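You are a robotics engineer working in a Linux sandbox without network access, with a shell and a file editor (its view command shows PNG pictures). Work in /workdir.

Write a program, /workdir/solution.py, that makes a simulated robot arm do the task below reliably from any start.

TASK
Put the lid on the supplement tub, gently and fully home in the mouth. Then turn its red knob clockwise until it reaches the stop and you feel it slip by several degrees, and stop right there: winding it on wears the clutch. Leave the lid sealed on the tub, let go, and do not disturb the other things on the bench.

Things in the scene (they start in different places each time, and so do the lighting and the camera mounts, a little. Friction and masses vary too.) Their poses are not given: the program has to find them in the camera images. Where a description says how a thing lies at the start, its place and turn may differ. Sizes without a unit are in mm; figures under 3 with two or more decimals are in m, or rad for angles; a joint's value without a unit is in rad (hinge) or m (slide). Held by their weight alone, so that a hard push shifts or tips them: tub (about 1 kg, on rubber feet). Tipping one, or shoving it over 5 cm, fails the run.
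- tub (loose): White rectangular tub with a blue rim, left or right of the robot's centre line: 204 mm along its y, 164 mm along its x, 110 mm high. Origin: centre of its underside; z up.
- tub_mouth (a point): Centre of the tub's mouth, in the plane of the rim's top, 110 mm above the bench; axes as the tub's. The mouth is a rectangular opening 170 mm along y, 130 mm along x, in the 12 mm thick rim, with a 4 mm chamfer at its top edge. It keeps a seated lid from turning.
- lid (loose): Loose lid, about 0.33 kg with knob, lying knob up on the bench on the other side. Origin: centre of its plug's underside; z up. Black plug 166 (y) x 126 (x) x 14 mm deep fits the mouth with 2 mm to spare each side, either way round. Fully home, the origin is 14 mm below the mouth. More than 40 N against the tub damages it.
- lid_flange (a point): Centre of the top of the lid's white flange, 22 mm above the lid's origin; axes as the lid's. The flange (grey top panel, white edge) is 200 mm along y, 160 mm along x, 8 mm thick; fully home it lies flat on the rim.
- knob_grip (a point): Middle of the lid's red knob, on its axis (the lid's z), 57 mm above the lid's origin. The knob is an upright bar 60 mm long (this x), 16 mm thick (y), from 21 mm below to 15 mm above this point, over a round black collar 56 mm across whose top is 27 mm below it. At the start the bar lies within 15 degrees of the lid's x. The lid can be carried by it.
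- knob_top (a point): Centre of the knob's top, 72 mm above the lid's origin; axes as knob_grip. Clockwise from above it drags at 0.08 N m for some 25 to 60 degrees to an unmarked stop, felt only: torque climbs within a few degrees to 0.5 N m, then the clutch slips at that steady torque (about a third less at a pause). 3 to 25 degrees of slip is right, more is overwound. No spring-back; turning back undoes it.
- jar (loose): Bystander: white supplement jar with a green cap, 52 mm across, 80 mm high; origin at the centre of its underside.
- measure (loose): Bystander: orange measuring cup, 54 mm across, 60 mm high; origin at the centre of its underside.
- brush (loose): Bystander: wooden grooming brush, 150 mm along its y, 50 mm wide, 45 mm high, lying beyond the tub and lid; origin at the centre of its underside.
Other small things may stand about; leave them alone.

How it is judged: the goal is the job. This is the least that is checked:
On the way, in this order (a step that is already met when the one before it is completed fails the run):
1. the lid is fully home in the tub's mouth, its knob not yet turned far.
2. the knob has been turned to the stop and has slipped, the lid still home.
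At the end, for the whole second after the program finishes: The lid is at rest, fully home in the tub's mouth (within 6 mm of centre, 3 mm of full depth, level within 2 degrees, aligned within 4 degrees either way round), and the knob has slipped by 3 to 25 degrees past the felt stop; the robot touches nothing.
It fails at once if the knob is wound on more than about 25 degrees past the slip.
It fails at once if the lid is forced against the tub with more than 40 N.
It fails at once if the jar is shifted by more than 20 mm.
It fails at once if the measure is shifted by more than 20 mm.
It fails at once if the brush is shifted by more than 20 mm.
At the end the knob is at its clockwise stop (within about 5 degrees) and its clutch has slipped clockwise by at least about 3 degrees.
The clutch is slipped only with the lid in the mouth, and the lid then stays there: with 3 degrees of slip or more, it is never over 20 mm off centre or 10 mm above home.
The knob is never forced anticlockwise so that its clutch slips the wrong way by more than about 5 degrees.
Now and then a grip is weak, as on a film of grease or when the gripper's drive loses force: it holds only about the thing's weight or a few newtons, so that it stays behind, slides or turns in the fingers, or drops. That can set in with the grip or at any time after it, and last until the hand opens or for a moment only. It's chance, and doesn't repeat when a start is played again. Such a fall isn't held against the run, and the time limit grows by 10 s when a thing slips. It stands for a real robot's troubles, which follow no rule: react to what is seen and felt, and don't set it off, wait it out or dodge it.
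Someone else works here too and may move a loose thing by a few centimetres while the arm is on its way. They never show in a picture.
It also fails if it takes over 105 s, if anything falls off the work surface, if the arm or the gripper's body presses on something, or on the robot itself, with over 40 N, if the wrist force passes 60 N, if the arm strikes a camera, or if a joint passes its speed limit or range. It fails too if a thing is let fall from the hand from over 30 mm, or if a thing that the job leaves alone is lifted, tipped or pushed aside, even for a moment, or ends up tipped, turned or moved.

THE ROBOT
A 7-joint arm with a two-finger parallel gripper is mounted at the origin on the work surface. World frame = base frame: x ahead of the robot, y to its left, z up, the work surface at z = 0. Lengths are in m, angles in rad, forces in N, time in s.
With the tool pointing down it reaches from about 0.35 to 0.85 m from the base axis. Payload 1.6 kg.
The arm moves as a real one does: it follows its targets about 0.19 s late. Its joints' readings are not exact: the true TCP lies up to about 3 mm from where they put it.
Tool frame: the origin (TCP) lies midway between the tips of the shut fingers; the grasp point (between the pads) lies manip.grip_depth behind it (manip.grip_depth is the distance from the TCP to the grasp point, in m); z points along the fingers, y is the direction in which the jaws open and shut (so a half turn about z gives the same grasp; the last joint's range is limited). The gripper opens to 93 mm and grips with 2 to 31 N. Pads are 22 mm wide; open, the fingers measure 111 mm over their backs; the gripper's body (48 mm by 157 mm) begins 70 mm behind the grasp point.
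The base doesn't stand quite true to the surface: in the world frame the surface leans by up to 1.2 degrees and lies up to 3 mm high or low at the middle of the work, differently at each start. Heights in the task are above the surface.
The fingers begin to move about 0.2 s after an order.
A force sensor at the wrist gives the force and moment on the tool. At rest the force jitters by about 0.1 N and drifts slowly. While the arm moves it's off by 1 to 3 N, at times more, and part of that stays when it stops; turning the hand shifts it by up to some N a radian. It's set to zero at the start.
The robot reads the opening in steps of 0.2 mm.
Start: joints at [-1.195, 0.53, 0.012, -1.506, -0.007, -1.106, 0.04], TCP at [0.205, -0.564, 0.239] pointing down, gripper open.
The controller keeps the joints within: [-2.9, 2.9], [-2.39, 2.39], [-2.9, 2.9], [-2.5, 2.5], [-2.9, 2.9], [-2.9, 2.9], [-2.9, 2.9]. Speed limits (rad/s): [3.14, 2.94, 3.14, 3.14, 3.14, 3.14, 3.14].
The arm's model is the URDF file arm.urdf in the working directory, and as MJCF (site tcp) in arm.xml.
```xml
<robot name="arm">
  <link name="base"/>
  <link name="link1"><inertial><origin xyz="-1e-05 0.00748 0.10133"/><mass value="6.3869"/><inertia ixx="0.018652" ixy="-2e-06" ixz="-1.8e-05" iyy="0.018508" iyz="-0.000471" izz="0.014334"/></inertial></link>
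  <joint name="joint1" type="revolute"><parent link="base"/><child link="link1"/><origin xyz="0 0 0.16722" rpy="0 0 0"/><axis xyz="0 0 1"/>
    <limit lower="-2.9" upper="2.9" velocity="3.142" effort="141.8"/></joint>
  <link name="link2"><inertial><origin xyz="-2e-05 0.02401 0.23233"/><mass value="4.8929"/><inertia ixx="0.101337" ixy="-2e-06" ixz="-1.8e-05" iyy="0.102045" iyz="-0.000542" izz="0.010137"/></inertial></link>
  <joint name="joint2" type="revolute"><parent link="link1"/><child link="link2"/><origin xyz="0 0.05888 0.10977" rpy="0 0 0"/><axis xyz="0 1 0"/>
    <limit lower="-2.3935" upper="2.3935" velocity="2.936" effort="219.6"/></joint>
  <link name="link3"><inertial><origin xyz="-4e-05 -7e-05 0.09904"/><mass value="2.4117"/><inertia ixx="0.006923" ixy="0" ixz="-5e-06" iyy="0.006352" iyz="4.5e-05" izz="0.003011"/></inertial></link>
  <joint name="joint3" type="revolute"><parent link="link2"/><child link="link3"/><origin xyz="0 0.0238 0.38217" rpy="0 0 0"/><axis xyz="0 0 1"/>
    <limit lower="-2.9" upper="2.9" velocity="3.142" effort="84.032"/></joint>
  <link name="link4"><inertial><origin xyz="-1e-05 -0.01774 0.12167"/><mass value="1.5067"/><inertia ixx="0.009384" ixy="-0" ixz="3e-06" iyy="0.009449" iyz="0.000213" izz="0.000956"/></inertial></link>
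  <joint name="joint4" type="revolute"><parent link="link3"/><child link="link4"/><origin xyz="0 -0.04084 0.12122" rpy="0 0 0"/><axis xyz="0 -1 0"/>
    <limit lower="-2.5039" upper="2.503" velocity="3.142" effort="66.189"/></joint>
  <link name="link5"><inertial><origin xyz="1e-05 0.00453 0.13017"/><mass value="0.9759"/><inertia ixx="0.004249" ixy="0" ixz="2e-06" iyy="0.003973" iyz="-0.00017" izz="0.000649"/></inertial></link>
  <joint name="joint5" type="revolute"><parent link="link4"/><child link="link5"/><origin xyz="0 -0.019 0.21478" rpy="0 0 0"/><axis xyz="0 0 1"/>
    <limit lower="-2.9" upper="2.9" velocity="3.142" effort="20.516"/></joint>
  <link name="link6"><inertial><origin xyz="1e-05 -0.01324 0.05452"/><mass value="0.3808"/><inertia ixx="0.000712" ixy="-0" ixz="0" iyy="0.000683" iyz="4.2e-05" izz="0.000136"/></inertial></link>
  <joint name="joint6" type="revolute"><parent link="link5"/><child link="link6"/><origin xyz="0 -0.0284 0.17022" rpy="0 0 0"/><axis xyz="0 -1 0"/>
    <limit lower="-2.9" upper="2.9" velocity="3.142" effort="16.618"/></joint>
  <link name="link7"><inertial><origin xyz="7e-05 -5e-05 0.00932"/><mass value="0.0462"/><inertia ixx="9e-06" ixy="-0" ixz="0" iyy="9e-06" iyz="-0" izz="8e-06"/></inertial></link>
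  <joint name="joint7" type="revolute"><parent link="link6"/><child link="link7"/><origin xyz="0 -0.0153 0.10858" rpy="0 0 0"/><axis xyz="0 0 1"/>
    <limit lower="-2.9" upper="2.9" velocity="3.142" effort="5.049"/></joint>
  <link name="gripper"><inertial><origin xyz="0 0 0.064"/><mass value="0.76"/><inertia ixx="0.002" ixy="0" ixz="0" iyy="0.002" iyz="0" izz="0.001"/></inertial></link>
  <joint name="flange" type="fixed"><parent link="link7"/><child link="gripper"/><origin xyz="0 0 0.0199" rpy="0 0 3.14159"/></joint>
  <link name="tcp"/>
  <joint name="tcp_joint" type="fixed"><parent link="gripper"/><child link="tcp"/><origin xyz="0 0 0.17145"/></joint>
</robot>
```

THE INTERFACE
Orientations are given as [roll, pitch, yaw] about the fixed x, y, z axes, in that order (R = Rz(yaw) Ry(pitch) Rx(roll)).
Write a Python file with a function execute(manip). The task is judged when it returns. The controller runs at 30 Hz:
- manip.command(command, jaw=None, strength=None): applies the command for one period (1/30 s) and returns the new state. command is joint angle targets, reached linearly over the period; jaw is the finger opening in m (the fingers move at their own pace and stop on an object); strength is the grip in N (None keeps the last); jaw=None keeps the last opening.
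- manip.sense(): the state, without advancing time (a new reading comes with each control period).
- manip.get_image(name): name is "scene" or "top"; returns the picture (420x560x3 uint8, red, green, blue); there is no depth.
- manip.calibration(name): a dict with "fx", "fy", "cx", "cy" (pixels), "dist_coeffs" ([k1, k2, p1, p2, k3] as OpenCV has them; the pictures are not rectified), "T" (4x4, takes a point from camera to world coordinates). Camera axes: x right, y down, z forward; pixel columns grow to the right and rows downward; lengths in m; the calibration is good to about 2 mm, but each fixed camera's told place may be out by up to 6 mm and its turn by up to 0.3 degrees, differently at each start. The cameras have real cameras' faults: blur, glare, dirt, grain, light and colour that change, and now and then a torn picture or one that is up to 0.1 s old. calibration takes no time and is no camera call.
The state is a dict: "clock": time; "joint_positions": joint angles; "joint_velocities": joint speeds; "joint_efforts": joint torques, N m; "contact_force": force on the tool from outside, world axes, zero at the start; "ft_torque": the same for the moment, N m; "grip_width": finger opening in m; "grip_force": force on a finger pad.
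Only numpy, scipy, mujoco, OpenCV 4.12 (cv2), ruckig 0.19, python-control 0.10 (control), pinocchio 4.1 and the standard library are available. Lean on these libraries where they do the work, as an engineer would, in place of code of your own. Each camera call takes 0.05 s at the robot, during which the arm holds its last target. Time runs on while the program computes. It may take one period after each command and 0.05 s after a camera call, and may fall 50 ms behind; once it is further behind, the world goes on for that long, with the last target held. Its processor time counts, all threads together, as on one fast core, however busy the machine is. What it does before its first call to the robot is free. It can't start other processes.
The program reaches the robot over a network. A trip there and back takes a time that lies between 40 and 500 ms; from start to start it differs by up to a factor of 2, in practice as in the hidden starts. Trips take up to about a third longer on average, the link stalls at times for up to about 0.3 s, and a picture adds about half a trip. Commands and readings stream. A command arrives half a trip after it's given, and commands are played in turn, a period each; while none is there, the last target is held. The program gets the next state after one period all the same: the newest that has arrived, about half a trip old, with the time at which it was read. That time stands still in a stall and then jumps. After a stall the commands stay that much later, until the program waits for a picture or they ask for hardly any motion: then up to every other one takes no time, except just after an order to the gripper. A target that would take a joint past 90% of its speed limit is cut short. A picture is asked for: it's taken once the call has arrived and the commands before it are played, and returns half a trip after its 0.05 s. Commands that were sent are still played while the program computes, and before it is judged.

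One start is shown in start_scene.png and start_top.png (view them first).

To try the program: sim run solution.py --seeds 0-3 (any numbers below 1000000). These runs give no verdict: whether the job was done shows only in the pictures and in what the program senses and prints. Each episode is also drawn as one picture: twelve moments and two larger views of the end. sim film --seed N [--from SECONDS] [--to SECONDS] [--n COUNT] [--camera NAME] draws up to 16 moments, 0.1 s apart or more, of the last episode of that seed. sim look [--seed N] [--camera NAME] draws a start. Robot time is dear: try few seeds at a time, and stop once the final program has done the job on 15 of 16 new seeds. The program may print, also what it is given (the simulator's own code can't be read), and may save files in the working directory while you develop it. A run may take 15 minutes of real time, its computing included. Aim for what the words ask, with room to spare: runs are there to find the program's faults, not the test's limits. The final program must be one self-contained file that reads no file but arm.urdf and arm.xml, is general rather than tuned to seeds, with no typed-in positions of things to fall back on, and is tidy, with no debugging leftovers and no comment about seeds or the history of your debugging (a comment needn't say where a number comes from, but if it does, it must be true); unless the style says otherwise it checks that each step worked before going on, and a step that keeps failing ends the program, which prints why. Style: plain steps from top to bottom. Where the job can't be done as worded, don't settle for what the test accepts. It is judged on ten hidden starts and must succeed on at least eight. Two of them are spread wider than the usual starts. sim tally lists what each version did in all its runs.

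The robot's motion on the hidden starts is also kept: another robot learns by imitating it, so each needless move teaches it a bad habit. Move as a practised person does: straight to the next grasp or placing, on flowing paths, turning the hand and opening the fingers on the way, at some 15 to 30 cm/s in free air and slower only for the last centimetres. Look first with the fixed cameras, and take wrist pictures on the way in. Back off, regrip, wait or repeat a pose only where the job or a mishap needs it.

View /workdir/start_scene.png

View /workdir/start_top.png

```bash
cd /workdir; ls -la; cat arm.xml; sim --help; nproc; python -V
```

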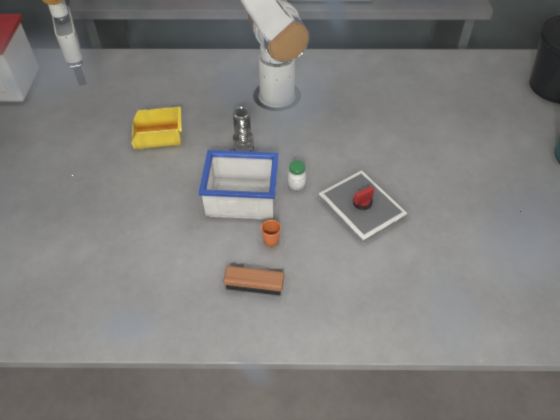

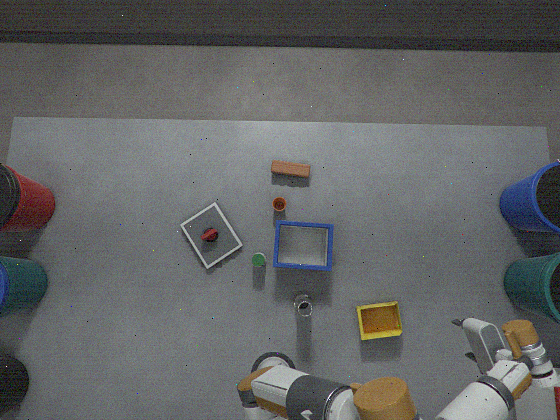

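```text
total 700
drwxr-xr-x  3 agent agent   4096 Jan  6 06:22 .
drwxr-xr-x 23 root  root    4096 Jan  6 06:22 ..
-rw-r--r--  1 agent agent   3467 Jan  1  1970 arm.urdf
-rw-r--r--  1 agent agent   2404 Jan  1  1970 arm.xml
drwxr-xr-x  2 agent agent   4096 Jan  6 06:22 pics
-rw-r--r--  1 agent agent 181506 Jan  1  1970 start_scene.png
-rw-r--r--  1 agent agent 508376 Jan  1  1970 start_top.png
<mujoco model="arm">
  <compiler angle="radian" eulerseq="XYZ"/>
  <worldbody>
    <body name="link1" pos="0 0 0.16722" euler="0 0 0">
      <joint name="joint1" axis="0 0 1" range="-2.9 2.9" armature="4.08"/>
      <inertial pos="-1e-05 0.00748 0.10133" mass="6.3869" fullinertia="0.018652 0.018508 0.014334 -2e-06 -1.8e-05 -0.000471"/>
      <body name="link2" pos="0 0.05888 0.10977" euler="0 0 0">
        <joint name="joint2" axis="0 1 0" range="-2.3935 2.3935" armature="10.9"/>
        <inertial pos="-2e-05 0.02401 0.23233" mass="4.8929" fullinertia="0.101337 0.102045 0.010137 -2e-06 -1.8e-05 -0.000542"/>
        <body name="link3" pos="0 0.0238 0.38217" euler="0 0 0">
          <joint name="joint3" axis="0 0 1" range="-2.9 2.9" armature="2.23"/>
          <inertial pos="-4e-05 -7e-05 0.09904" mass="2.4117" fullinertia="0.006923 0.006352 0.003011 0 -5e-06 4.5e-05"/>
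          <body name="link4" pos="0 -0.04084 0.12122" euler="0 0 0">
            <joint name="joint4" axis="0 -1 0" range="-2.5039 2.503" armature="1.46"/>
            <inertial pos="-1e-05 -0.01774 0.12167" mass="1.5067" fullinertia="0.009384 0.009449 0.000956 -0 3e-06 0.000213"/>
            <body name="link5" pos="0 -0.019 0.21478" euler="0 0 0">
              <joint name="joint5" axis="0 0 1" range="-2.9 2.9" armature="0.145"/>
              <inertial pos="1e-05 0.00453 0.13017" mass="0.9759" fullinertia="0.004249 0.003973 0.000649 0 2e-06 -0.00017"/>
              <body name="link6" pos="0 -0.0284 0.17022" euler="0 0 0">
                <joint name="joint6" axis="0 -1 0" range="-2.9 2.9" armature="0.119"/>
                <inertial pos="1e-05 -0.01324 0.05452" mass="0.3808" fullinertia="0.000712 0.000683 0.000136 -0 0 4.2e-05"/>
                <body name="link7" pos="0 -0.0153 0.10858" euler="0 0 0">
                  <joint name="joint7" axis="0 0 1" range="-2.9 2.9" armature="0.00913"/>
                  <inertial pos="7e-05 -5e-05 0.00932" mass="0.0462" fullinertia="9e-06 9e-06 8e-06 -0 0 -0"/>
                  <body name="gripper" pos="0 0 0.0199" euler="0 0 3.14159">
                    <inertial pos="0 0 0.064" mass="0.76" diaginertia="0.002 0.002 0.001"/>
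                    <site name="tcp" pos="0 0 0.17145"/>
                  </body>
                </body>
              </body>
            </body>
          </body>
        </body>
      </body>
    </body>
  </worldbody>
</mujoco>usage: sim [-h] {run,look,film,tally} ...

positional arguments:
  {run,look,film,tally}

options:
  -h, --help            show this help message and exit
4
Python 3.13.15
```

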